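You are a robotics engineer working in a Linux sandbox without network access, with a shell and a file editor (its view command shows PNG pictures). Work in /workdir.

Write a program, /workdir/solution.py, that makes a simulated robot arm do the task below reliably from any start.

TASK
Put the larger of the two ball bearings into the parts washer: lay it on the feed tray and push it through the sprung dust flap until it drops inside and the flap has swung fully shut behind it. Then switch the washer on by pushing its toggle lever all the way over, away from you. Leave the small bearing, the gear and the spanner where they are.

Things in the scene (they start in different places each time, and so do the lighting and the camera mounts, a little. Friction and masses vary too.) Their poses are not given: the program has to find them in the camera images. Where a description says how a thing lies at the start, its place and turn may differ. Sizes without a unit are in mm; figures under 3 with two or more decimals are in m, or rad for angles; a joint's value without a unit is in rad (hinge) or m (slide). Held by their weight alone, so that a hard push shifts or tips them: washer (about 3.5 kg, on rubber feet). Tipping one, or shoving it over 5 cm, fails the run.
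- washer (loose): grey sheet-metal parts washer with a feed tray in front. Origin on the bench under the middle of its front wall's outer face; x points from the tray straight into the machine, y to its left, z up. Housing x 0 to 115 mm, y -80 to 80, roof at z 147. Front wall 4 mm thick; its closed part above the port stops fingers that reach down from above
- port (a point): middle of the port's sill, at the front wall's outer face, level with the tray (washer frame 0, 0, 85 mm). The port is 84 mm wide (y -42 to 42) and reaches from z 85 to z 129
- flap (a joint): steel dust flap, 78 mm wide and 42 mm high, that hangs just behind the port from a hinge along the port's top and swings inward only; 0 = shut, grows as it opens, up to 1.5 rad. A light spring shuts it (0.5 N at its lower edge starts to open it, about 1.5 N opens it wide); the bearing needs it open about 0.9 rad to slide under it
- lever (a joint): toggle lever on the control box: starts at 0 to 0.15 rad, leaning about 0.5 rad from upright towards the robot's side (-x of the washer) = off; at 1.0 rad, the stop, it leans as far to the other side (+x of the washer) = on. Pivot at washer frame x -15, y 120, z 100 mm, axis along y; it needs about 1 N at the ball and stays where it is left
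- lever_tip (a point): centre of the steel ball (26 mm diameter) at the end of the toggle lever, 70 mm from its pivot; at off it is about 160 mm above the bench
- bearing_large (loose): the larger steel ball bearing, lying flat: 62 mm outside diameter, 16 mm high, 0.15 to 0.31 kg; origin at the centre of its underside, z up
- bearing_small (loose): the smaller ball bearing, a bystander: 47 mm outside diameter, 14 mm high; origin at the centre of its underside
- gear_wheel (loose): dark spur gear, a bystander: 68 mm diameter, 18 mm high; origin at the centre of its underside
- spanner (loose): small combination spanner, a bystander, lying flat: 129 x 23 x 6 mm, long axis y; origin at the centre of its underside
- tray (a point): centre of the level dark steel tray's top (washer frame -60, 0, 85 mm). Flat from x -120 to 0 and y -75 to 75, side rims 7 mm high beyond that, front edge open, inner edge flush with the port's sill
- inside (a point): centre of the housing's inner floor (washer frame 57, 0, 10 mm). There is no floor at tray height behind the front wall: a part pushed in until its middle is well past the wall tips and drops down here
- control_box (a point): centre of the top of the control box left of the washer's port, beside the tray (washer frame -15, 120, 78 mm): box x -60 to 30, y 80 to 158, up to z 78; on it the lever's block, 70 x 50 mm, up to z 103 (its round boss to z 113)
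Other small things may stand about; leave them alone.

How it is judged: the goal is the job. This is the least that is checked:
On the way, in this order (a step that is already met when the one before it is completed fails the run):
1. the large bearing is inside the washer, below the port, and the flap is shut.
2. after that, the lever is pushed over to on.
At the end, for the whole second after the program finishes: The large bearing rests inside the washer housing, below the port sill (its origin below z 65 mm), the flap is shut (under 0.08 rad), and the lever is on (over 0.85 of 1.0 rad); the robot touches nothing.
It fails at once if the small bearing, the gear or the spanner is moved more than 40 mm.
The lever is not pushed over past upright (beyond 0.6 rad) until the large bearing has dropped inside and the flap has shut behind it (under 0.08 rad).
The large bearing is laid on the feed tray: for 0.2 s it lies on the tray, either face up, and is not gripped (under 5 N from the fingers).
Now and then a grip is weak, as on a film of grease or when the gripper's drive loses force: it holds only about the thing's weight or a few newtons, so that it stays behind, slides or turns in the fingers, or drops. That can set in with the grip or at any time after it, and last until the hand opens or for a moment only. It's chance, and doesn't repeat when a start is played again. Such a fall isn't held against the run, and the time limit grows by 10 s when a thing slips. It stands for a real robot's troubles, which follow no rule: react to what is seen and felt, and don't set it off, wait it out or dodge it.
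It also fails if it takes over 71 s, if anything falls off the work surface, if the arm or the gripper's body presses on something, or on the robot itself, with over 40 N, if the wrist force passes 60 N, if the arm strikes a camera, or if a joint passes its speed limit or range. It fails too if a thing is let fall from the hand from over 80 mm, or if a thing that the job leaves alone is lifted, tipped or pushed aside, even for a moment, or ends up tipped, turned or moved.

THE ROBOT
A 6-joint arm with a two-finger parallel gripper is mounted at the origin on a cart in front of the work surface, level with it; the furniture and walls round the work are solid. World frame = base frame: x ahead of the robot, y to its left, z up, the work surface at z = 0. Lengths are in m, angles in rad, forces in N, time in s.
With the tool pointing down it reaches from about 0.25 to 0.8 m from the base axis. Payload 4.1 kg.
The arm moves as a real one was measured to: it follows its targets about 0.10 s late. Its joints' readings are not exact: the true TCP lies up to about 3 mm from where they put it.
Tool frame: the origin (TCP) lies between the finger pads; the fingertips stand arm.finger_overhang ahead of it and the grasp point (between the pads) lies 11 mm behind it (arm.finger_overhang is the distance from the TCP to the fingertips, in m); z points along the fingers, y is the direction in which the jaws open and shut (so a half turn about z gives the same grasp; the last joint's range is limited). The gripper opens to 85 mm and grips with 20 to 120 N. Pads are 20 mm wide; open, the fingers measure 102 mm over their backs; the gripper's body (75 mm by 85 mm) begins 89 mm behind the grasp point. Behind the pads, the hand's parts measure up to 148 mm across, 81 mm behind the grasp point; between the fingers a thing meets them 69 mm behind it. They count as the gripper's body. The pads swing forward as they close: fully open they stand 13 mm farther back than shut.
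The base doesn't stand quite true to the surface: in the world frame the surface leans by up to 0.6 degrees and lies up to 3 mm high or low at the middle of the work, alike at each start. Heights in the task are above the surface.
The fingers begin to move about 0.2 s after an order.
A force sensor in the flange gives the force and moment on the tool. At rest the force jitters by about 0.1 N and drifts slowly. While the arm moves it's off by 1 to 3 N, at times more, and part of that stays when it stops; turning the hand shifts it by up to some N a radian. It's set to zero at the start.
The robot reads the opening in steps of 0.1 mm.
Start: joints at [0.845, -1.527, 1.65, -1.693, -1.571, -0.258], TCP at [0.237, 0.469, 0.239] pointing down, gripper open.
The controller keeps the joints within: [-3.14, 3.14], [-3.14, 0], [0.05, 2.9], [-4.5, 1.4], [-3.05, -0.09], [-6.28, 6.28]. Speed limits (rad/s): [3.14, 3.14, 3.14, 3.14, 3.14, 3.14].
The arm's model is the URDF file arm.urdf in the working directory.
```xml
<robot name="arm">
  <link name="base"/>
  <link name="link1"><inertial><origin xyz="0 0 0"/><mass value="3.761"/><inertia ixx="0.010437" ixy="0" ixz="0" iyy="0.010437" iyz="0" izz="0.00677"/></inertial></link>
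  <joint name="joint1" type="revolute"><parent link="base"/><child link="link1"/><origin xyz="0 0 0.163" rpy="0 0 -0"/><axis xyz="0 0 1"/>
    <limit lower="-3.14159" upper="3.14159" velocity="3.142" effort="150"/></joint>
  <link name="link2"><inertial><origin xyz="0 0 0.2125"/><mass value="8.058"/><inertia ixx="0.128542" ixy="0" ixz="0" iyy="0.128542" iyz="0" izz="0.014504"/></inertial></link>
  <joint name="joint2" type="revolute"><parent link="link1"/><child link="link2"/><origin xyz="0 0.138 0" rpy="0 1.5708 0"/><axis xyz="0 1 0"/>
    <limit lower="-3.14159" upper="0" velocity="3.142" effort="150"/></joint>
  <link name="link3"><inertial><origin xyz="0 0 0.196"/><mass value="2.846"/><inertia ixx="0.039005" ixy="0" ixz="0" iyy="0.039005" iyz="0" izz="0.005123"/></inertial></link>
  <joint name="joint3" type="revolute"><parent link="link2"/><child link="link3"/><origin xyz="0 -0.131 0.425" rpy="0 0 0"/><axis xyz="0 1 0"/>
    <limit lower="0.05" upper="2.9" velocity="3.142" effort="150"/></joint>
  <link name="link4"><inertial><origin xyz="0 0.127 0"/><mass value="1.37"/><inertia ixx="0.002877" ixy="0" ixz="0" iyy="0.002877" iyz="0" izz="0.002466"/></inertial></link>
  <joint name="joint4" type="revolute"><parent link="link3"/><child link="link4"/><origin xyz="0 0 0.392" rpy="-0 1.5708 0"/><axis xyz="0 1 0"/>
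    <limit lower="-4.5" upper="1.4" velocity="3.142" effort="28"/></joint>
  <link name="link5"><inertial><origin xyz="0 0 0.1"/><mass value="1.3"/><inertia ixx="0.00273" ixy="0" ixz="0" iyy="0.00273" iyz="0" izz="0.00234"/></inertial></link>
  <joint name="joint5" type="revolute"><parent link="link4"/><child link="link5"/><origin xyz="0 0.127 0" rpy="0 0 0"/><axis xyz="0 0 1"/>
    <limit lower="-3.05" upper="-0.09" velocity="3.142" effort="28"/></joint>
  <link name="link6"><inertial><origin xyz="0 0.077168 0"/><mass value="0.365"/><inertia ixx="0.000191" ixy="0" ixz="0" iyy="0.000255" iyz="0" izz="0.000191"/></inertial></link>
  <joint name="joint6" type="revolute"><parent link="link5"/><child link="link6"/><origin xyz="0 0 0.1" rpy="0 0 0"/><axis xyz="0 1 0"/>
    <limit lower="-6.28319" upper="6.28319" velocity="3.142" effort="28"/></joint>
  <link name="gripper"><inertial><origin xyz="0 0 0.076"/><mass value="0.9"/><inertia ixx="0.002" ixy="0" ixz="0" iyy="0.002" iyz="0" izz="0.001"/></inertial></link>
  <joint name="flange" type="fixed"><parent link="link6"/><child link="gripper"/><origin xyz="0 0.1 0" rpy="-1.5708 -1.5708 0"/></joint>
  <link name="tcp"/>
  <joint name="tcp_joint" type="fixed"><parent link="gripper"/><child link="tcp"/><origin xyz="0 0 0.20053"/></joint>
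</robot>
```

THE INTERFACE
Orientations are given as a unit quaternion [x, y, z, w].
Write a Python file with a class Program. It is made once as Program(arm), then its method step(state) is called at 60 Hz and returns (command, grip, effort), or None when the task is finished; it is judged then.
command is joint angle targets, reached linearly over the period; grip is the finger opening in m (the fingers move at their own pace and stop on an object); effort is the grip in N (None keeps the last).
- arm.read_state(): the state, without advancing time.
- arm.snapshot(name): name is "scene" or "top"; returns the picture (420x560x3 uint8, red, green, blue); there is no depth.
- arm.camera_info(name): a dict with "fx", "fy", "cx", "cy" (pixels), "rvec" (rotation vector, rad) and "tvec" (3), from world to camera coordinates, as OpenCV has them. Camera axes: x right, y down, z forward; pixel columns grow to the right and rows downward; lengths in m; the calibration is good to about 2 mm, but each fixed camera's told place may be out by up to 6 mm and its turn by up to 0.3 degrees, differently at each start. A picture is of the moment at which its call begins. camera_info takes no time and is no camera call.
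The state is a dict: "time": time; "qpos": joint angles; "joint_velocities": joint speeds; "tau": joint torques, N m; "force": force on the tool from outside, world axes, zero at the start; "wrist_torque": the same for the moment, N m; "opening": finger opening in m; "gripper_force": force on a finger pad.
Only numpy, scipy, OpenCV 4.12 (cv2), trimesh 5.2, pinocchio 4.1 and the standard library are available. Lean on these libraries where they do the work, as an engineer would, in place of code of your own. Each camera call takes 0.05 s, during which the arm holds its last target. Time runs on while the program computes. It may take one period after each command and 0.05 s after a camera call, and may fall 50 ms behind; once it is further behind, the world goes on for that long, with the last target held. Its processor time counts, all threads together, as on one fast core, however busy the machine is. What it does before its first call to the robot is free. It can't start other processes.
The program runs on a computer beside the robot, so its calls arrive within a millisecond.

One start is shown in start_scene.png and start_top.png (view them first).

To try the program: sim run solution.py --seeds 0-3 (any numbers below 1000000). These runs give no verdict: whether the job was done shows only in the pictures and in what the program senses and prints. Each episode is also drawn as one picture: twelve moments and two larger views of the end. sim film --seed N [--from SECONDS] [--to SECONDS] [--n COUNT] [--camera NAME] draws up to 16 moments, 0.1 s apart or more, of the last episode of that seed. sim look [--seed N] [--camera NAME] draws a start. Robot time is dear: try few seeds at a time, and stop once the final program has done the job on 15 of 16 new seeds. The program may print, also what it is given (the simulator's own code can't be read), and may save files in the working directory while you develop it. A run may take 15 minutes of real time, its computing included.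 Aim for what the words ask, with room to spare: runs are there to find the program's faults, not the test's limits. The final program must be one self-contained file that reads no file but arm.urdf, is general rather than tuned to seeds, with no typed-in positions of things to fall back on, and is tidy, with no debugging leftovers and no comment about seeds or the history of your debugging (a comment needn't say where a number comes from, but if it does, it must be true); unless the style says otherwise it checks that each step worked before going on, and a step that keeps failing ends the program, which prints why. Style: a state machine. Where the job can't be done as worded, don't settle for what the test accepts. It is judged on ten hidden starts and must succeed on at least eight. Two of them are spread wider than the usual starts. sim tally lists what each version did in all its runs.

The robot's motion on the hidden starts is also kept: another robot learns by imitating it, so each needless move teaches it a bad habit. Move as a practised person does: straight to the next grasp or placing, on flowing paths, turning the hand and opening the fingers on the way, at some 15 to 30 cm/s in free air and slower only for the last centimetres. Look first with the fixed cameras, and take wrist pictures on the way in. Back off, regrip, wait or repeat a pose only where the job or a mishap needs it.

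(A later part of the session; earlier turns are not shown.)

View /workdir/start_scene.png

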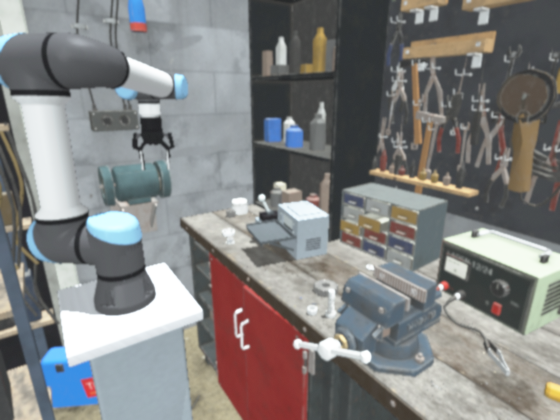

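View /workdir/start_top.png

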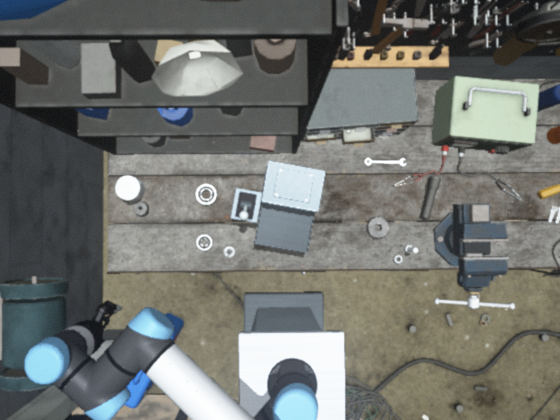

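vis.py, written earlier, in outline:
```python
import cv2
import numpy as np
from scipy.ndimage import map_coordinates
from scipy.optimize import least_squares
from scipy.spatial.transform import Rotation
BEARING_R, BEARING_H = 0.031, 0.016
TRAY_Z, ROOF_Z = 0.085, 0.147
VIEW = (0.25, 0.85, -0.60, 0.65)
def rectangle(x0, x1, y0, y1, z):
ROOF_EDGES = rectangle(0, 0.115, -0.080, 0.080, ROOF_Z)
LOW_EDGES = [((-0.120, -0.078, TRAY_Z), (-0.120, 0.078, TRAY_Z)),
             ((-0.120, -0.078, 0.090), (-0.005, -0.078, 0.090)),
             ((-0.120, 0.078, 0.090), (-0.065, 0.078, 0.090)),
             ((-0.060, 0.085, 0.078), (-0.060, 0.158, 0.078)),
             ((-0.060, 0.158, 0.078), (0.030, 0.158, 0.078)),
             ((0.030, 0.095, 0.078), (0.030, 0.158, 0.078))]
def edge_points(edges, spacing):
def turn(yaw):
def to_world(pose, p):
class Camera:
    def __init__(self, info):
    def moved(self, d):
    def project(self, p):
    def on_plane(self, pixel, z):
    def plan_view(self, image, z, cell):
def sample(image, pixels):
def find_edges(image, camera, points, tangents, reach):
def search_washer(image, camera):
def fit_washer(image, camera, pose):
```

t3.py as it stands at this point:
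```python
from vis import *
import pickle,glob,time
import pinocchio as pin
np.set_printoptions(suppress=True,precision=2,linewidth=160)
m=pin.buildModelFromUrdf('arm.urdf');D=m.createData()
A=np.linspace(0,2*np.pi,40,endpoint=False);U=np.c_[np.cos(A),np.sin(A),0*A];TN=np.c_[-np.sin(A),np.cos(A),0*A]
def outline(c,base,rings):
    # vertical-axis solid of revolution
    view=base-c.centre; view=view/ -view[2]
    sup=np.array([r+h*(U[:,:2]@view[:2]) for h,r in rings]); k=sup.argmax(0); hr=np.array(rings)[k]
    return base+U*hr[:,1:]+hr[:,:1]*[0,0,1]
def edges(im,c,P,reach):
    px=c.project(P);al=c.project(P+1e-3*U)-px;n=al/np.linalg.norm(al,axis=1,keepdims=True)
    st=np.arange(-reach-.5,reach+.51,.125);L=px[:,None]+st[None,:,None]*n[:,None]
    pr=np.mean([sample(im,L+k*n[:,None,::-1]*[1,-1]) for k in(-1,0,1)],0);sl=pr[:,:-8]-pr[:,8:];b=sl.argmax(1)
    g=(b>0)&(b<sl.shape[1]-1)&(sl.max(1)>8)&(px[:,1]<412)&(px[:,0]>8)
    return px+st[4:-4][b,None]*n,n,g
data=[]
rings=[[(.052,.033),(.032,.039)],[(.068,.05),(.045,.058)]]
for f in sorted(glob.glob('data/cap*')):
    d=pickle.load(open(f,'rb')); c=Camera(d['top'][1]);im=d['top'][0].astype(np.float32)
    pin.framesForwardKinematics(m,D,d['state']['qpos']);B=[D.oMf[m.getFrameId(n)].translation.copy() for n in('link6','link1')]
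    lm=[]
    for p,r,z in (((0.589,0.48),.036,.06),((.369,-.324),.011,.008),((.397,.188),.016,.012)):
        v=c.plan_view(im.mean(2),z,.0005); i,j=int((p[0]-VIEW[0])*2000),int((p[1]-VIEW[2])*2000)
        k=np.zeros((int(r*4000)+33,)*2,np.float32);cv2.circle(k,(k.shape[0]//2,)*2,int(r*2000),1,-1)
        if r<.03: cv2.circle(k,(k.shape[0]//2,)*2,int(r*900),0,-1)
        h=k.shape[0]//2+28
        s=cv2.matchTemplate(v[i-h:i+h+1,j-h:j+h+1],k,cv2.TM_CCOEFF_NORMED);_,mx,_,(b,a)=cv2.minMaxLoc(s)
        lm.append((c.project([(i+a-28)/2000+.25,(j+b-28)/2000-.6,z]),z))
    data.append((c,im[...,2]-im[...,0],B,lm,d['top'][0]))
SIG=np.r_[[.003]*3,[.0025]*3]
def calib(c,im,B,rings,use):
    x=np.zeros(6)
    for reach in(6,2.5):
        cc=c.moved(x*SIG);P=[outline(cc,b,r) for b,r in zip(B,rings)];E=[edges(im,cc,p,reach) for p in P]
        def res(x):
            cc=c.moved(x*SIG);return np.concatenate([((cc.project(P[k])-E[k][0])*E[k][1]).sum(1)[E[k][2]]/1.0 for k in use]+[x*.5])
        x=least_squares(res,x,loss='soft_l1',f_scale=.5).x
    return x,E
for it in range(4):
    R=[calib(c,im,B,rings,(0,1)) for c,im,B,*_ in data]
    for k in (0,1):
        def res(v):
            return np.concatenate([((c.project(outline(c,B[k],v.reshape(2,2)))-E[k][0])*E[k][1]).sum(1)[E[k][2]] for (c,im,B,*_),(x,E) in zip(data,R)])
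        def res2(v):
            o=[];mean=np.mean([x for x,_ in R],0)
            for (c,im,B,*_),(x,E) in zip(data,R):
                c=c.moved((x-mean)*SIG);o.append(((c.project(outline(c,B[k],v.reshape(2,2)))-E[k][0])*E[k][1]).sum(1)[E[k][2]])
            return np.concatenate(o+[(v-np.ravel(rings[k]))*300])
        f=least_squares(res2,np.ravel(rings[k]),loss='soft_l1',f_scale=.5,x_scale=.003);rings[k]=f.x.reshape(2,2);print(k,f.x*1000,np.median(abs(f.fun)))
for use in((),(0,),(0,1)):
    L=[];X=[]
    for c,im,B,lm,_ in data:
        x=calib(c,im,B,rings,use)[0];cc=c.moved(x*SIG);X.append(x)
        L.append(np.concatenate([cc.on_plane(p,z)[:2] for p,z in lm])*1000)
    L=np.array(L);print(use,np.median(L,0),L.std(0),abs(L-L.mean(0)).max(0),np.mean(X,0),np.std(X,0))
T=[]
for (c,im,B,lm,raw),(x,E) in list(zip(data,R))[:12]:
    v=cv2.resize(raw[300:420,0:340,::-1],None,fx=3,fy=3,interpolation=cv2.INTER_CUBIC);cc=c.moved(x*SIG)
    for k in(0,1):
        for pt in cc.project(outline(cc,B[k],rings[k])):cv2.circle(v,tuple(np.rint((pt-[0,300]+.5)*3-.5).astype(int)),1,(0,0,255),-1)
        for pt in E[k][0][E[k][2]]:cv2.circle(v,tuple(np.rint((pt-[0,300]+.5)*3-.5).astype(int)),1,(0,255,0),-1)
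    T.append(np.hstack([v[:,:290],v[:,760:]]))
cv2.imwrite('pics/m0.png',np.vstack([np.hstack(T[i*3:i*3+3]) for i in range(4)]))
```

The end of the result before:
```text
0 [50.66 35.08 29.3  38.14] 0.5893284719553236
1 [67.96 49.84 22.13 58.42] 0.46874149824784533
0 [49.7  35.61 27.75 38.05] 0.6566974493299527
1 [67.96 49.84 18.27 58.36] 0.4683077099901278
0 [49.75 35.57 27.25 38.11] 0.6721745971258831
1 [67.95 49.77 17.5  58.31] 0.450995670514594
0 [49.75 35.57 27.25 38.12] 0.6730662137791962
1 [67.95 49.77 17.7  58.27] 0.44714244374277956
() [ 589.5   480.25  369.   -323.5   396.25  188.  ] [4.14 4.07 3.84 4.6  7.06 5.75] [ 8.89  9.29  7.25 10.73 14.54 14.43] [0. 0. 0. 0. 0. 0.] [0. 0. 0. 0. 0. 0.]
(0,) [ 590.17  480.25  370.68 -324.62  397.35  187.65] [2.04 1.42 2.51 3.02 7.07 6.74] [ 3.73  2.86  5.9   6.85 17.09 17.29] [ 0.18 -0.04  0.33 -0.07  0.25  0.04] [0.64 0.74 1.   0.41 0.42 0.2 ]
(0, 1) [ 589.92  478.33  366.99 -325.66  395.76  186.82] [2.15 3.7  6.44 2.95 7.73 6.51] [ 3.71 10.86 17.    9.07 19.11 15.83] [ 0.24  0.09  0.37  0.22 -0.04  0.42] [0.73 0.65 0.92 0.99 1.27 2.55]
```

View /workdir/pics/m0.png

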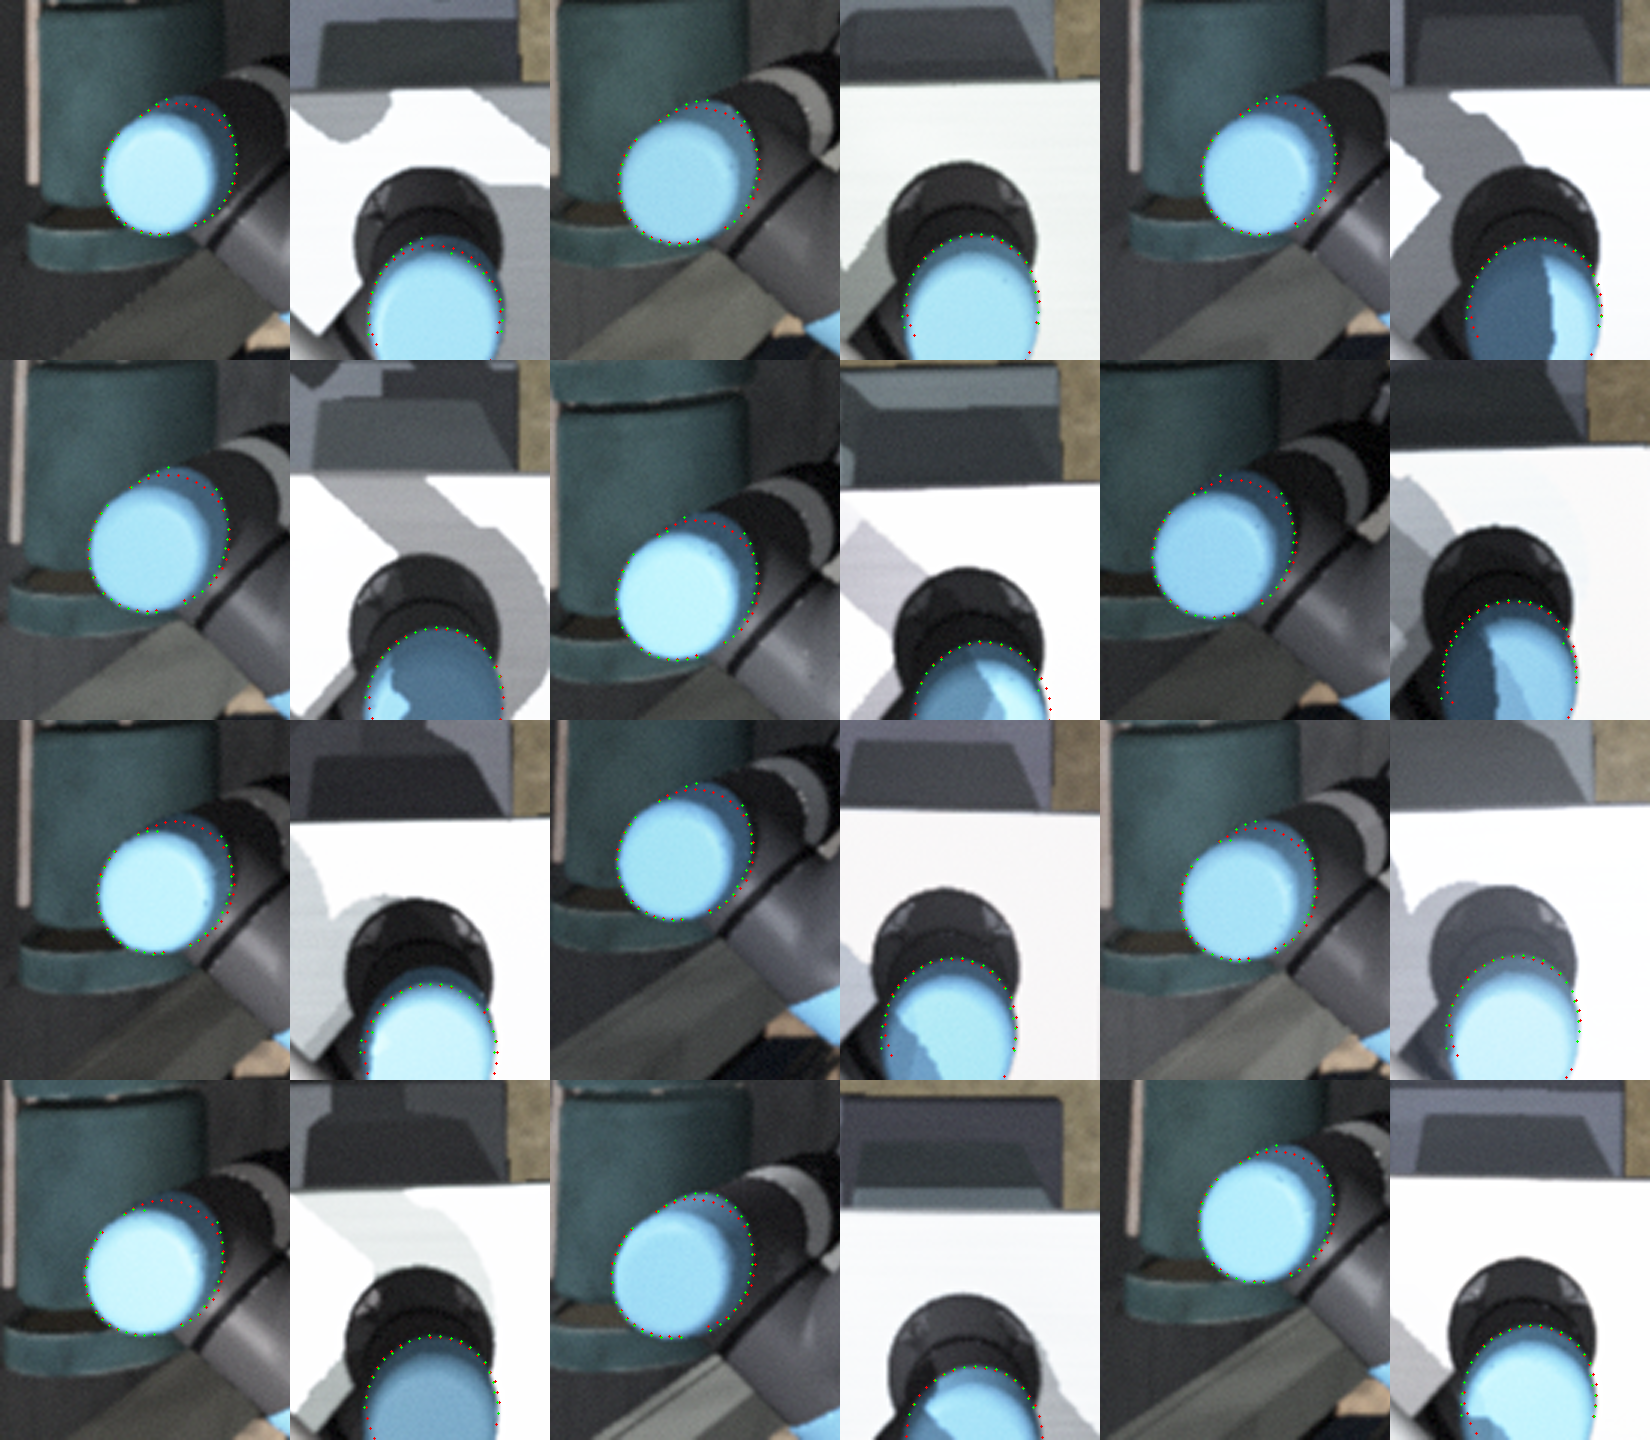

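```bash
cd /workdir; python - <<'E'
src=open('t3.py').read().split('SIG=')[0]
exec(src)
def rim(c,im,b,h,r):
    P=b+U*r+[0,0,h];view=(b-c.centre)[:2];far=U[:,:2]@view/np.linalg.norm(view)>-0.1
    px=c.project(P);n=c.project(P+1e-3*U)-px;n/=np.linalg.norm(n,axis=1,keepdims=True)
    g=np.arange(-8,8.01,.25);S=np.stack(np.meshgrid(g,g),-1).reshape(-1,1,2)
    sc=np.sqrt(np.clip(sample(im,S+(px-.8*n)[far])-sample(im,S+(px+.8*n)[far]),0,None)).mean(1)
    return S[sc.argmax(),0],sc.max(),c.project(b+[0,0,h])
for r in(.034,.035,.0355,.036,.037):
    o=[rim(c,raw[...,2].astype(np.float32),B[0],.05,r) for c,im,B,lm,raw in data];print(r,np.mean([x[1] for x in o]),np.min([x[1] for x in o]),np.mean([x[0] for x in o],0),np.std([x[0] for x in o],0))
for st,sr in((.003,.0025),(.003,.0015),(.002,.002),(.003,.001)):
  SIG=np.r_[[st]*3,[sr]*3];L=[]
  for c,im,B,lm,raw in data:
    s,_,px=rim(c,raw[...,2].astype(np.float32),B[0],.05,.0355)
    x=least_squares(lambda x:np.r_[(c.moved(x*SIG).project(B[0]+[0,0,.05])-px-s)/.5,x],np.zeros(6)).x
    L.append(np.concatenate([c.moved(x*SIG).on_plane(p,z)[:2] for p,z in lm[:2]])*1000)
  L=np.array(L);print(st,sr,L.mean(0),L.std(0),abs(L-L.mean(0)).max(0))
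# bearings
cell=.002;yy,xx=np.mgrid[-20:21,-20:21]*cell;rr=np.hypot(xx,yy)
k=((rr<.031)&(rr>.014)).astype(np.float32);T=[];PR=[]
for c,im,B,lm,raw in data:
    v=c.plan_view(raw.astype(np.float32).mean(2),.016,cell);s=cv2.matchTemplate(v,k,cv2.TM_CCOEFF_NORMED);_,mx,_,(j,i)=cv2.minMaxLoc(s)
    p=v[i:i+41,j:j+41];T.append(cv2.resize(p,None,fx=5,fy=5,interpolation=cv2.INTER_CUBIC));PR.append([p[abs(rr-r)<.001].mean() for r in np.arange(0,.041,.002)]);print(round(mx,2),np.round([(i+20)*cell+.25,(j+20)*cell-.6],3),end=';')
print(np.median(PR,0).round())
cv2.imwrite('pics/m0.png',np.vstack([np.hstack(T[i*7:i*7+7]) for i in range(4)]).clip(0,255))
E
```

View /workdir/pics/m0.png

```text
0.034 10.194801 8.60856 [-0.2   1.21] [1.84 1.87]
0.035 10.532221 8.614666 [0.42 0.87] [1.84 1.9 ]
0.0355 10.6098995 8.619674 [0.71 0.69] [1.79 1.88]
0.036 10.59854 8.629887 [1.04 0.51] [1.8  1.87]
0.037 10.321205 8.430827 [1.68 0.22] [1.78 1.84]
0.003 0.0025 [ 590.54  481.14  370.43 -322.9 ] [1.65 1.36 2.44 2.52] [3.54 2.83 6.21 5.46]
0.003 0.0015 [ 590.4   481.03  370.41 -323.07] [1.73 1.49 2.44 2.71] [3.74 3.21 6.23 5.47]
0.002 0.002 [ 590.53  481.12  370.38 -322.89] [1.65 1.37 2.44 2.5 ] [3.6  2.81 6.22 5.52]
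0.003 0.001 [ 590.33  480.98  370.39 -323.14] [1.8  1.57 2.43 2.82] [3.83 3.46 6.24 5.53]
0.77 [ 0.51 -0.2 ];0.77 [ 0.51 -0.3 ];0.82 [ 0.48 -0.29];0.8 [0.57 0.19];0.79 [ 0.44 -0.19];0.79 [ 0.44 -0.23];0.8 [0.58 0.33];0.78 [ 0.48 -0.3 ];0.84 [ 0.51 -0.29];0.72 [ 0.42 -0.26];0.76 [0.57 0.24];0.7 [0.49 0.33];0.76 [0.6  0.32];0.77 [0.53 0.35];0.78 [ 0.45 -0.29];0.82 [ 0.5  -0.29];0.8 [0.54 0.26];0.76 [0.52 0.25];0.79 [0.5  0.24];0.83 [ 0.44 -0.24];0.71 [0.57 0.22];0.78 [ 0.41 -0.22];0.77 [ 0.47 -0.3 ];0.8 [0.6  0.36];0.73 [0.61 0.27];0.75 [0.62 0.3 ];0.76 [ 0.47 -0.29];0.73 [0.48 0.31];[127. 124. 121. 115. 113. 125. 158. 189. 201. 201. 181. 181. 202. 221. 234. 214. 170. 138. 126. 127. 129.]
[ WARN:0@4.437] global loadsave.cpp:1063 imwrite_ Unsupported depth image for selected encoder is fallbacked to CV_8U.
```

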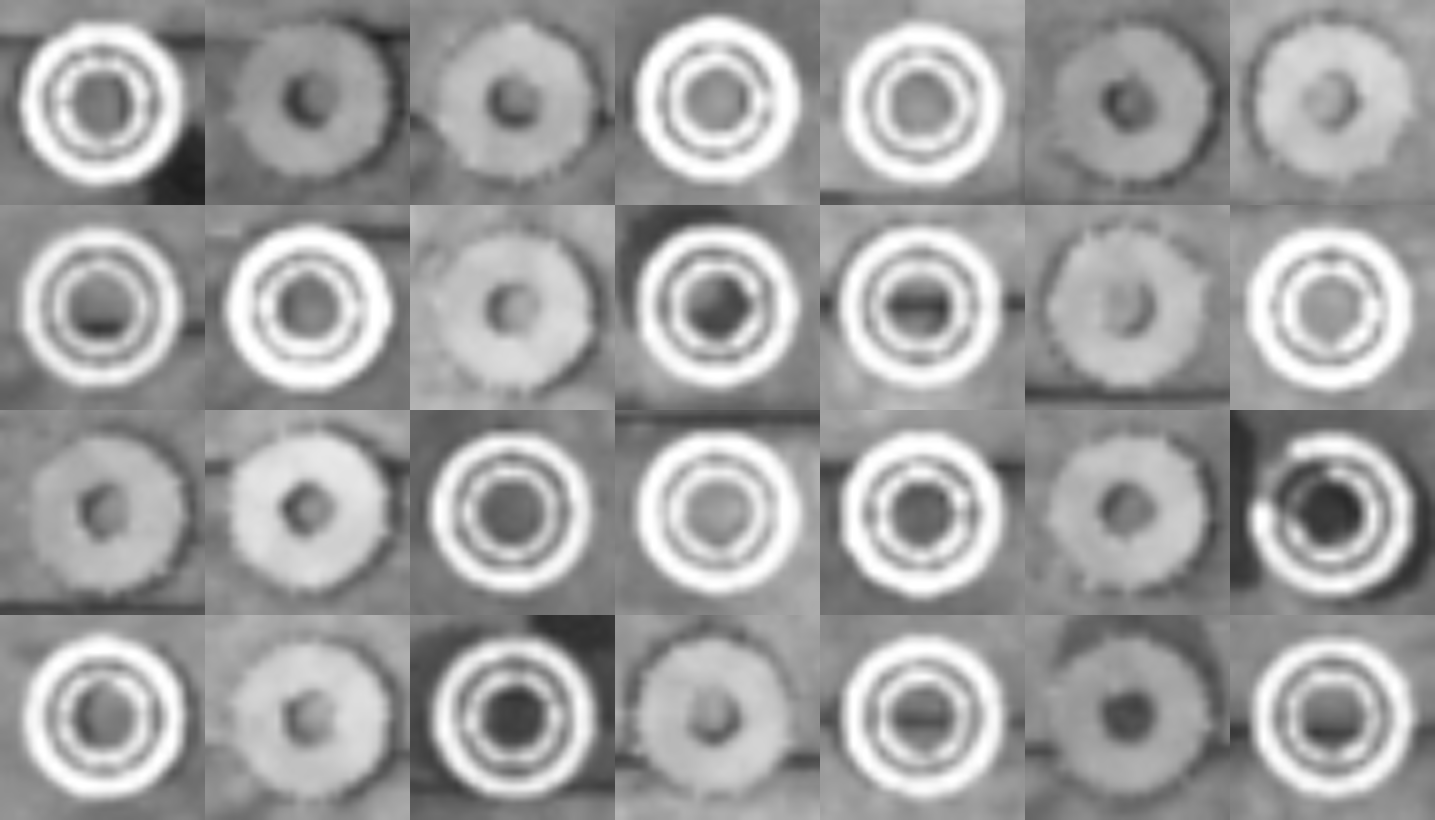

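```bash
cd /workdir; cat > probe.py <<'E'
import numpy as np, pinocchio as pin, pickle
from scipy.ndimage import uniform_filter1d
def rot(h,t):
    return pin.rpy.rpyToMatrix(np.pi,-t,h)
class Program:
    def __init__(s,arm):
        s.arm=arm;s.m=pin.buildModelFromUrdf('arm.urdf');s.d=s.m.createData();s.f=s.m.getFrameId('tcp');s.g=s.run();s.log=[];s.grip=0.;s.pics=[]
    def fk(s,q):
        pin.framesForwardKinematics(s.m,s.d,q);return s.d.oMf[s.f].copy()
    def ik(s,p,q):
        R=rot(p[3],p[4])
        for _ in range(4):
            M=s.fk(q);e=np.r_[p[:3]-M.translation,pin.log3(R@M.rotation.T)]
            q=q+np.linalg.solve(pin.computeFrameJacobian(s.m,s.d,q,s.f,pin.LOCAL_WORLD_ALIGNED),e)
        return q
    def go(s,legs,stop=None):
        P=[s.p];T=[0]
        for p,v in legs:
            p=np.array(p,float);T.append(T[-1]+max(np.linalg.norm((p-P[-1])[:3])/v,abs(p-P[-1])[3:].max()/1.2,1e-3));P.append(p)
        t=np.arange(-.15,T[-1]+.17,1/60);X=np.array([np.interp(t,T,c) for c in np.array(P).T]).T
        for n in(13,7):X=uniform_filter1d(X,n,axis=0,mode='nearest')
        for x in X:
            s.p=x;yield
            if stop and stop():return
    def wait(s,t):
        for _ in range(int(t*60)):yield
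    def touch(s,x,y,z0,h=0):
        yield from s.go([([x,y,z0+.02,h,0],.1)]);yield from s.wait(.3);f0=s.st['force'][2]
        yield from s.go([([x,y,z0-.022,h,0],.015)],lambda:s.st['force'][2]-f0>3)
        M=s.fk(s.st['qpos']).translation;print('touch',x,y,'open',s.st['opening'],'z',round(M[2]*1000,2),'cmd',round(s.p[2]*1000,2),'t',round(s.st['time'],2))
        s.p=s.p.copy();s.p[2]=M[2];yield from s.wait(.3);print('   F',(s.st['force']-[0,0,f0]).round(1))
    def run(s):
        s.q=s.st['qpos'].copy();M=s.fk(s.q);s.p=np.r_[M.translation,np.arctan2(M.rotation[1,0],M.rotation[0,0]),0]
        for x,y,z0,up in((.39,.42,.008,.1),(.63,.30,.008,.1),(.40,.07,.008,.2),(.505,-.048,.093,.15),(.39,-.2,.008,.15),(.57,-.3,.008,.12)):
            yield from s.go([([*s.p[:2],max(up,s.p[2]),0,0],.25),([x,y,up,0,0],.25)]);yield from s.touch(x,y,z0)
            if y==.42:
                for o in(.025,.062,.085):
                    yield from s.go([([x,y,.03,0,0],.1)]);s.grip=o;yield from s.wait(.6);yield from s.touch(x,y,.004)
                yield from s.go([([x,y,.03,0,0],.1)]);s.grip=0
            s.pics.append((s.st,{n:(s.arm.snapshot(n),s.arm.camera_info(n)) for n in('top','scene')}))
        yield from s.go([([x,y,.2,0,0],.25),([.3,-.4,.25,0,0],.25)]);s.grip=.025;yield from s.wait(.6)
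        for h in(1.2,-.35):
            yield from s.go([([.2,-.5,.3,h,0],.25)]);yield from s.wait(.3)
            s.pics.append((s.st,{n:(s.arm.snapshot(n),s.arm.camera_info(n)) for n in('top','scene')}))
    def step(s,st):
        s.st=st
        try:next(s.g)
        except StopIteration:
            pickle.dump((s.log,s.pics),open('data/probe.pkl','wb'));return None
        s.q=s.ik(s.p,s.q);s.log.append(np.r_[st['time'],s.p,s.fk(st['qpos']).translation,st['force'],st['opening'],s.grip])
        return s.q,s.grip,40
E
sim run probe.py --seeds 0; python -c "import matplotlib"
```

```text
seed 0: ran (53.1 s)
  peaks (forces smoothed over 0.04 s; joint_speed as a share of its limit): {'wrist_N': 28.07, 'joint_speed': 0.46}
  printed:
    touch 0.39 0.42 open 0.0 z 8.11 cmd 6.75 t 5.03
       F [ 3.5 -4.8  2.1]
    touch 0.39 0.42 open 0.024970000000000003 z 8.12 cmd 6.75 t 8.48
       F [ 4.2 -4.1  1. ]
    touch 0.39 0.42 open 0.062040000000000005 z 2.64 cmd 1.25 t 12.3
       F [ 3.6 -4.7  2.5]
    touch 0.39 0.42 open 0.08503000000000001 z -4.81 cmd -6.25 t 16.67
       F [ 3.  -5.   2.6]
    touch 0.63 0.3 open 0.0 z 8.2 cmd 6.75 t 22.37
       F [ 2.9 -4.4  2.7]
    touch 0.4 0.07 open 0.0 z 6.63 cmd 5.25 t 29.2
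       F [ 2.4 -3.7  4.4]
    touch 0.505 -0.048 open 0.0 z 88.42 cmd 87.0 t 34.03
       F [ 3.4 -3.9  2.8]
    touch 0.39 -0.2 open 0.0 z 5.12 cmd 3.75 t 39.4
       F [ 3.3 -3.2  3.1]
    touch 0.57 -0.3 open 0.0 z 4.91 cmd 3.5 t 44.77
       F [ 3.3 -3.2  2.3]
seed 0 drawn, picture: /workdir/pics/film_29_0.png
1 run
Traceback (most recent call last):
  File "<string>", line 1, in <module>
    import matplotlib
ModuleNotFoundError: No module named 'matplotlib'
```

```bash
cd /workdir; python - <<'E'
import pickle,numpy as np,cv2
np.set_printoptions(suppress=True,precision=2,linewidth=160)
L,P=pickle.load(open('data/probe.pkl','rb'));L=np.array(L)
def show(a,b,k=1):
    for r in L[(L[:,0]>a)&(L[:,0]<b)][::k]:print(round(r[0],2),r[1:4]*1e3,r[6:9]*1e3,r[9:12],r[12:]*1e3)
show(0,2,4);print();show(4.85,5.5);print();show(13,14.0,3);print();show(22.5,26.5,6)
from vis import *
T=[]
for st,d in P[-2:]:
    c=Camera(d['scene'][1]);u=c.project([.2,-.5,.38]).astype(int);print(u,np.linalg.norm(c.centre-[.2,-.5,.3]))
    T.append(cv2.resize(d['scene'][0][max(0,u[1]-110):u[1]+90,u[0]-90:u[0]+90,::-1],None,fx=4,fy=4,interpolation=cv2.INTER_CUBIC))
cv2.imwrite('pics/z0.png',np.hstack(T))
cv2.imwrite('pics/z1.png',np.vstack([np.hstack([p[1]['top'][0][:,:,::-1] for p in P[i:i+3]]) for i in(0,3)]))
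E
```

View /workdir/pics/z0.png

View /workdir/pics/z1.png

View /workdir/pics/film_29_0.png

```text
0.02 [236.73 468.58 239.15] [236.73 468.59 239.15] [0.16 0.07 0.01] [85.36  0.  ]
0.08 [236.73 468.58 239.15] [236.73 468.58 239.15] [-0.18 -0.35  0.18] [85.36  0.  ]
0.15 [236.73 468.58 239.15] [236.73 468.58 239.16] [-0.08  0.21 -0.  ] [85.36  0.  ]
0.22 [236.73 468.58 239.15] [236.73 468.58 239.15] [-0.38  0.24 -0.29] [84.04  0.  ]
0.28 [236.73 468.58 239.15] [236.72 468.58 239.15] [ 0.42 -1.13 -0.36] [74.47  0.  ]
0.35 [236.73 468.58 239.15] [236.73 468.58 239.15] [0.57 0.85 0.26] [64.46  0.  ]
0.42 [236.73 468.58 239.15] [236.72 468.58 239.14] [ 0.45 -0.37 -0.41] [54.45  0.  ]
0.48 [236.73 468.58 239.15] [236.73 468.58 239.15] [ 1.75 -0.54 -0.66] [44.44  0.  ]
0.55 [236.73 468.58 239.15] [236.72 468.57 239.14] [ 1.64 -0.62 -0.89] [34.54  0.  ]
0.62 [236.73 468.58 239.15] [236.72 468.58 239.15] [ 2.03 -0.91 -0.25] [24.53  0.  ]
0.68 [236.73 468.58 239.15] [236.73 468.58 239.15] [ 1.61 -0.86 -0.2 ] [14.52  0.  ]
0.75 [236.73 468.58 239.15] [236.73 468.57 239.14] [ 2.44 -1.67  0.38] [4.51 0.  ]
0.82 [236.73 468.58 239.15] [236.73 468.58 239.15] [ 2.56 -1.96  0.27] [0.11 0.  ]
0.88 [236.73 468.58 239.15] [236.72 468.58 239.15] [ 2.99 -2.59 -0.27] [0. 0.]
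0.95 [236.84 468.54 239.04] [236.73 468.58 239.15] [ 3.55 -3.36 -0.29] [0. 0.]
1.02 [238.47 468.03 237.57] [236.82 468.56 239.09] [ 4.21 -3.02 -0.27] [0. 0.]
1.08 [243.41 466.46 233.08] [237.72 468.34 238.36] [ 3.29 -2.85  0.61] [0. 0.]
1.15 [252.02 463.73 225.26] [240.91 467.4  235.55] [ 3.66 -3.46  0.72] [0. 0.]
1.22 [263.31 460.15 215.02] [247.4  465.46 229.74] [ 4.2  -3.34  0.21] [0. 0.]
1.28 [275.32 456.35 204.11] [256.91 462.49 221.12] [ 3.   -3.76  0.83] [0. 0.]
1.35 [287.33 452.54 193.21] [268.17 458.87 210.8 ] [ 3.85 -3.76 -0.76] [0. 0.]
1.42 [299.34 448.73 182.3 ] [280.   455.09 199.99] [ 3.81 -3.76 -0.63] [0. 0.]
1.48 [311.36 444.92 171.39] [291.99 451.27 189.09] [ 4.24 -3.86  0.28] [0. 0.]
1.55 [323.37 441.12 160.49] [303.99 447.46 178.18] [ 4.22 -3.56  0.01] [0. 0.]
1.62 [335.39 437.31 149.58] [316.01 443.65 167.27] [ 4.21 -3.78  0.5 ] [0. 0.]
1.68 [347.4  433.5  138.67] [328.03 439.83 156.37] [ 3.81 -3.95 -0.1 ] [0. 0.]
1.75 [359.41 429.69 127.77] [340.04 436.02 145.46] [ 4.48 -3.25 -0.68] [0. 0.]
1.82 [371.13 425.98 117.13] [352.06 432.21 134.56] [ 4.34 -3.88 -0.63] [0. 0.]
1.88 [380.84 422.9  108.32] [363.93 428.46 123.83] [ 5.03 -4.24 -0.46] [0. 0.]
1.95 [387.01 420.95 102.71] [374.55 424.94 113.97] [ 6.08 -3.88 -1.03] [0. 0.]

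4.87 [390. 420.   9.] [390.   420.    10.62] [ 4.24 -4.39  0.13] [0. 0.]
4.88 [390.   420.     8.75] [390.   420.    10.37] [ 4.3  -4.16  0.08] [0. 0.]
4.9 [390.  420.    8.5] [390.   420.    10.11] [ 4.49 -4.03 -0.12] [0. 0.]
4.92 [390.   420.     8.25] [390.   420.     9.86] [ 4.7  -3.82  0.17] [0. 0.]
4.93 [390. 420.   8.] [390.   420.     9.62] [ 4.58 -3.63 -0.12] [0. 0.]
4.95 [390.   420.     7.75] [390.   420.     9.36] [ 4.52 -3.78 -0.26] [0. 0.]
4.97 [390.  420.    7.5] [389.99 420.     9.11] [ 4.38 -4.01  0.06] [0. 0.]
4.98 [390.   420.     7.25] [390.   420.     8.86] [ 4.47 -4.   -0.24] [0. 0.]
5.0 [390. 420.   7.] [390.01 420.01   8.63] [ 4.19 -4.1  -0.05] [0. 0.]
5.02 [390.   420.     6.75] [390.01 420.     8.37] [ 4.16 -4.21 -0.13] [0. 0.]
5.03 [390.   420.     8.11] [390.   420.     8.11] [ 2.72 -4.82  8.15] [0. 0.]
5.05 [390.   420.     8.11] [390.04 420.06   7.99] [-1.88 -7.68 15.83] [0. 0.]
5.07 [390.   420.     8.11] [390.05 420.11   7.98] [-3.06 -9.   19.51] [0. 0.]
5.08 [390.   420.     8.11] [390.05 420.1    8.05] [-0.99 -8.04 13.15] [0. 0.]
5.1 [390.   420.     8.11] [390.03 420.08   8.12] [ 0.85 -6.79  7.81] [0. 0.]
5.12 [390.   420.     8.11] [390.02 420.06   8.15] [ 1.99 -5.89  5.04] [0. 0.]
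5.13 [390.   420.     8.11] [390.01 420.04   8.18] [ 2.51 -5.57  3.45] [0. 0.]
5.15 [390.   420.     8.11] [390.01 420.04   8.19] [ 2.9  -5.07  2.49] [0. 0.]
5.17 [390.   420.     8.11] [390.02 420.04   8.2 ] [ 3.06 -5.45  2.19] [0. 0.]
5.18 [390.   420.     8.11] [390.01 420.04   8.2 ] [ 3.58 -4.69  1.85] [0. 0.]
5.2 [390.   420.     8.11] [390.02 420.03   8.22] [ 3.29 -4.73  1.63] [-0.  0.]
5.22 [390.   420.     8.11] [390.03 420.03   8.22] [ 3.53 -4.85  2.06] [-0.  0.]
5.23 [390.   420.     8.11] [390.02 420.02   8.22] [ 3.6  -4.81  2.07] [-0.  0.]
5.25 [390.   420.     8.11] [390.02 420.03   8.21] [ 3.32 -5.1   1.8 ] [-0.  0.]
5.27 [390.   420.     8.11] [390.01 420.03   8.2 ] [ 3.72 -4.79  1.95] [-0.  0.]
5.28 [390.   420.     8.11] [390.02 420.03   8.21] [ 3.7  -4.67  1.8 ] [-0.  0.]
5.3 [390.   420.     8.11] [390.02 420.02   8.21] [ 3.64 -4.51  1.71] [-0.  0.]
5.32 [390.   420.     8.11] [390.02 420.03   8.22] [ 3.33 -4.81  1.99] [-0.  0.]
5.33 [390.   420.     8.11] [390.02 420.03   8.22] [ 3.47 -4.81  2.16] [-0.  0.]
5.35 [390.   420.     8.13] [390.02 420.02   8.21] [ 3.73 -4.36  2.36] [-0.  0.]
5.37 [390.   420.     8.18] [390.01 420.03   8.2 ] [ 3.92 -4.71  2.05] [-0.  0.]
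5.38 [390.   420.     8.29] [390.02 420.02   8.21] [ 3.83 -4.61  2.07] [-0.  0.]
5.4 [390.   420.     8.48] [390.02 420.02   8.21] [ 3.47 -4.49  1.61] [-0.  0.]
5.42 [390.   420.     8.75] [390.02 420.02   8.22] [ 3.73 -4.53  1.31] [-0.  0.]
5.43 [390.   420.     9.14] [390.01 420.02   8.24] [ 3.97 -4.32  0.63] [-0.  0.]
5.45 [390.   420.     9.65] [390.   420.01   8.27] [ 4.19 -4.26  0.21] [-0.  0.]
5.47 [390.   420.    10.29] [389.97 419.98   8.34] [ 4.2  -4.13 -0.17] [0. 0.]
5.48 [390.   420.    11.06] [389.96 419.97   8.46] [ 4.36 -4.21 -0.32] [0. 0.]

13.02 [390.   420.    26.68] [389.98 419.98  18.33] [ 5.09 -4.71 -0.6 ] [62.04 62.  ]
13.07 [390.   420.    28.76] [390.05 420.04  22.47] [ 5.09 -3.59  0.25] [62.04 62.  ]
13.12 [390.   420.    29.74] [390.11 420.08  25.79] [ 4.14 -3.75  0.25] [62.04 62.  ]
13.17 [390.   420.    29.99] [390.14 420.11  28.07] [ 4.09 -3.8   0.42] [62.04 62.  ]
13.22 [390. 420.  30.] [390.14 420.1   29.31] [ 4.34 -4.24  0.04] [62.04 85.  ]
13.27 [390. 420.  30.] [390.09 420.07  29.82] [ 4.15 -4.21 -0.52] [62.04 85.  ]
13.32 [390. 420.  30.] [390.05 420.04  29.98] [ 4.44 -4.72 -0.53] [62.04 85.  ]
13.37 [390. 420.  30.] [390.04 420.03  30.01] [ 4.04 -4.29 -0.42] [62.04 85.  ]
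13.42 [390. 420.  30.] [390.02 420.01  30.01] [ 3.96 -4.29 -0.47] [63.36 85.  ]
13.47 [390. 420.  30.] [390.01 420.    30.01] [ 4.06 -4.09 -0.57] [70.4 85. ]
13.52 [390. 420.  30.] [390. 420.  30.] [ 4.06 -4.15 -0.1 ] [77.88 85.  ]
13.57 [390. 420.  30.] [390.01 420.    30.01] [ 3.7  -4.27 -0.38] [84.37 85.  ]
13.62 [390. 420.  30.] [390.   420.    30.01] [ 4.09 -4.24 -0.42] [85.03 85.  ]
13.67 [390. 420.  30.] [389.99 419.99  29.99] [ 4.23 -4.24 -0.61] [85.03 85.  ]
13.72 [390. 420.  30.] [389.99 420.    30.  ] [ 3.87 -4.35 -0.52] [85.03 85.  ]
13.77 [390. 420.  30.] [390. 420.  30.] [ 3.93 -4.22 -0.33] [85.03 85.  ]
13.82 [390.   420.    29.98] [390. 420.  30.] [ 4.3  -4.4  -0.52] [85.03 85.  ]
13.87 [390.   420.    29.64] [390. 420.  30.] [ 3.94 -4.38 -0.36] [85.03 85.  ]
13.92 [390.   420.    28.72] [390.01 420.01  29.91] [ 3.7  -4.41 -0.45] [85.03 85.  ]
13.97 [390.   420.    27.38] [390.05 420.03  29.54] [ 3.54 -4.37  0.14] [85.03 85.  ]

22.52 [630.  300.    8.2] [630.02 300.02   8.37] [ 3.01 -3.94  2.6 ] [0. 0.]
22.62 [630.  300.    8.2] [630.02 300.02   8.38] [ 3.38 -4.15  2.52] [0. 0.]
22.82 [630.   300.     8.66] [630.02 300.02   8.38] [ 3.55 -3.84  2.07] [0. 0.]
22.92 [630.   300.    15.57] [629.9  299.97   9.02] [ 4.47 -3.91 -0.51] [0. 0.]
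23.02 [630.   300.    33.66] [629.65 299.9   15.59] [ 3.81 -3.71 -1.6 ] [0. 0.]
23.12 [630.  300.   58.2] [629.72 299.9   32.5 ] [ 3.99 -3.46 -1.38] [0. 0.]
23.22 [630.  300.   83.2] [630.02 300.    56.18] [ 4.31 -3.89 -0.25] [0. 0.]
23.32 [630.  300.  108.2] [630.15 300.04  81.18] [ 4.59 -3.92 -0.62] [0. 0.]
23.42 [630.  300.  133.2] [630.17 300.06 106.22] [ 4.45 -3.55 -0.09] [0. 0.]
23.52 [630.  300.  158.2] [630.18 300.05 131.22] [ 4.28 -3.01 -0.66] [0. 0.]
23.62 [628.88 298.88 181.62] [630.16 300.04 156.2 ] [ 4.52 -3.83 -0.6 ] [0. 0.]
23.72 [621.45 291.45 196.1 ] [628.77 298.57 179.24] [ 4.82 -3.09  1.21] [0. 0.]
23.82 [606.49 276.49 199.95] [621.62 291.38 194.15] [ 6.39 -3.08  0.84] [0. 0.]
23.92 [588.85 258.85 200.  ] [607.57 277.31 199.3 ] [ 5.44 -4.11 -0.11] [0. 0.]
24.02 [571.17 241.17 200.  ] [590.35 260.1  200.04] [ 4.41 -3.17 -0.72] [0. 0.]
24.12 [553.49 223.49 200.  ] [572.7  242.44 200.17] [ 4.93 -3.08  0.04] [0. 0.]
24.22 [535.81 205.81 200.  ] [555.01 224.74 200.2 ] [ 5.3  -3.46  0.67] [0. 0.]
24.32 [518.14 188.14 200.  ] [537.33 207.05 200.2 ] [ 4.09 -3.95  0.49] [0. 0.]
24.42 [500.46 170.46 200.  ] [519.64 189.36 200.19] [ 4.55 -4.05  0.41] [0. 0.]
24.52 [482.78 152.78 200.  ] [501.95 171.67 200.19] [ 4.25 -4.89  0.41] [0. 0.]
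24.62 [465.1 135.1 200. ] [484.26 153.98 200.19] [ 5.19 -3.5   0.09] [0. 0.]
24.72 [447.43 117.43 200.  ] [466.55 136.29 200.17] [ 3.23 -4.39 -0.52] [0. 0.]
24.82 [429.75  99.75 200.  ] [448.89 118.59 200.2 ] [ 4.09 -4.15 -1.  ] [0. 0.]
24.92 [413.16  83.16 200.  ] [431.24 100.93 200.19] [ 4.76 -3.95 -0.49] [0. 0.]
25.02 [402.83  72.83 200.  ] [415.02  84.77 200.18] [ 3.66 -5.16 -0.28] [0. 0.]
25.12 [400.04  70.04 200.  ] [404.46  74.33 200.17] [ 3.65 -5.12 -0.39] [0. 0.]
25.22 [400.    70.   199.82] [400.77  70.62 200.2 ] [ 4.21 -4.42  0.07] [0. 0.]
25.32 [400.    70.   197.05] [400.15  70.03 199.76] [ 4.39 -3.92  0.17] [0. 0.]
25.42 [400.    70.   189.82] [400.11  69.98 196.94] [ 4.87 -3.67  0.74] [0. 0.]
25.52 [400.  70. 180.] [400.14  69.98 190.11] [ 4.49 -4.32  0.12] [0. 0.]
25.62 [400.  70. 170.] [400.09  69.99 180.74] [ 4.8  -4.33  0.11] [0. 0.]
25.72 [400.  70. 160.] [400.05  70.   170.78] [ 3.43 -3.49  0.46] [0. 0.]
25.82 [400.  70. 150.] [400.04  69.99 160.78] [ 3.92 -4.27  0.03] [0. 0.]
25.92 [400.  70. 140.] [400.05  70.   150.79] [ 4.71 -3.82 -0.02] [0. 0.]
26.02 [400.  70. 130.] [400.05  70.   140.79] [ 4.17 -3.97  0.45] [0. 0.]
26.12 [400.  70. 120.] [400.04  70.   130.78] [ 4.67 -4.68  0.31] [0. 0.]
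26.22 [400.  70. 110.] [400.05  69.99 120.79] [ 3.84 -3.79 -0.66] [0. 0.]
26.32 [400.  70. 100.] [400.05  70.   110.78] [ 4.17 -4.51  0.02] [0. 0.]
26.42 [400.  70.  90.] [400.05  69.99 100.79] [ 4.61 -4.7   0.27] [0. 0.]
[303 172] 0.558531500202249
[303 172] 0.558531500202249
```

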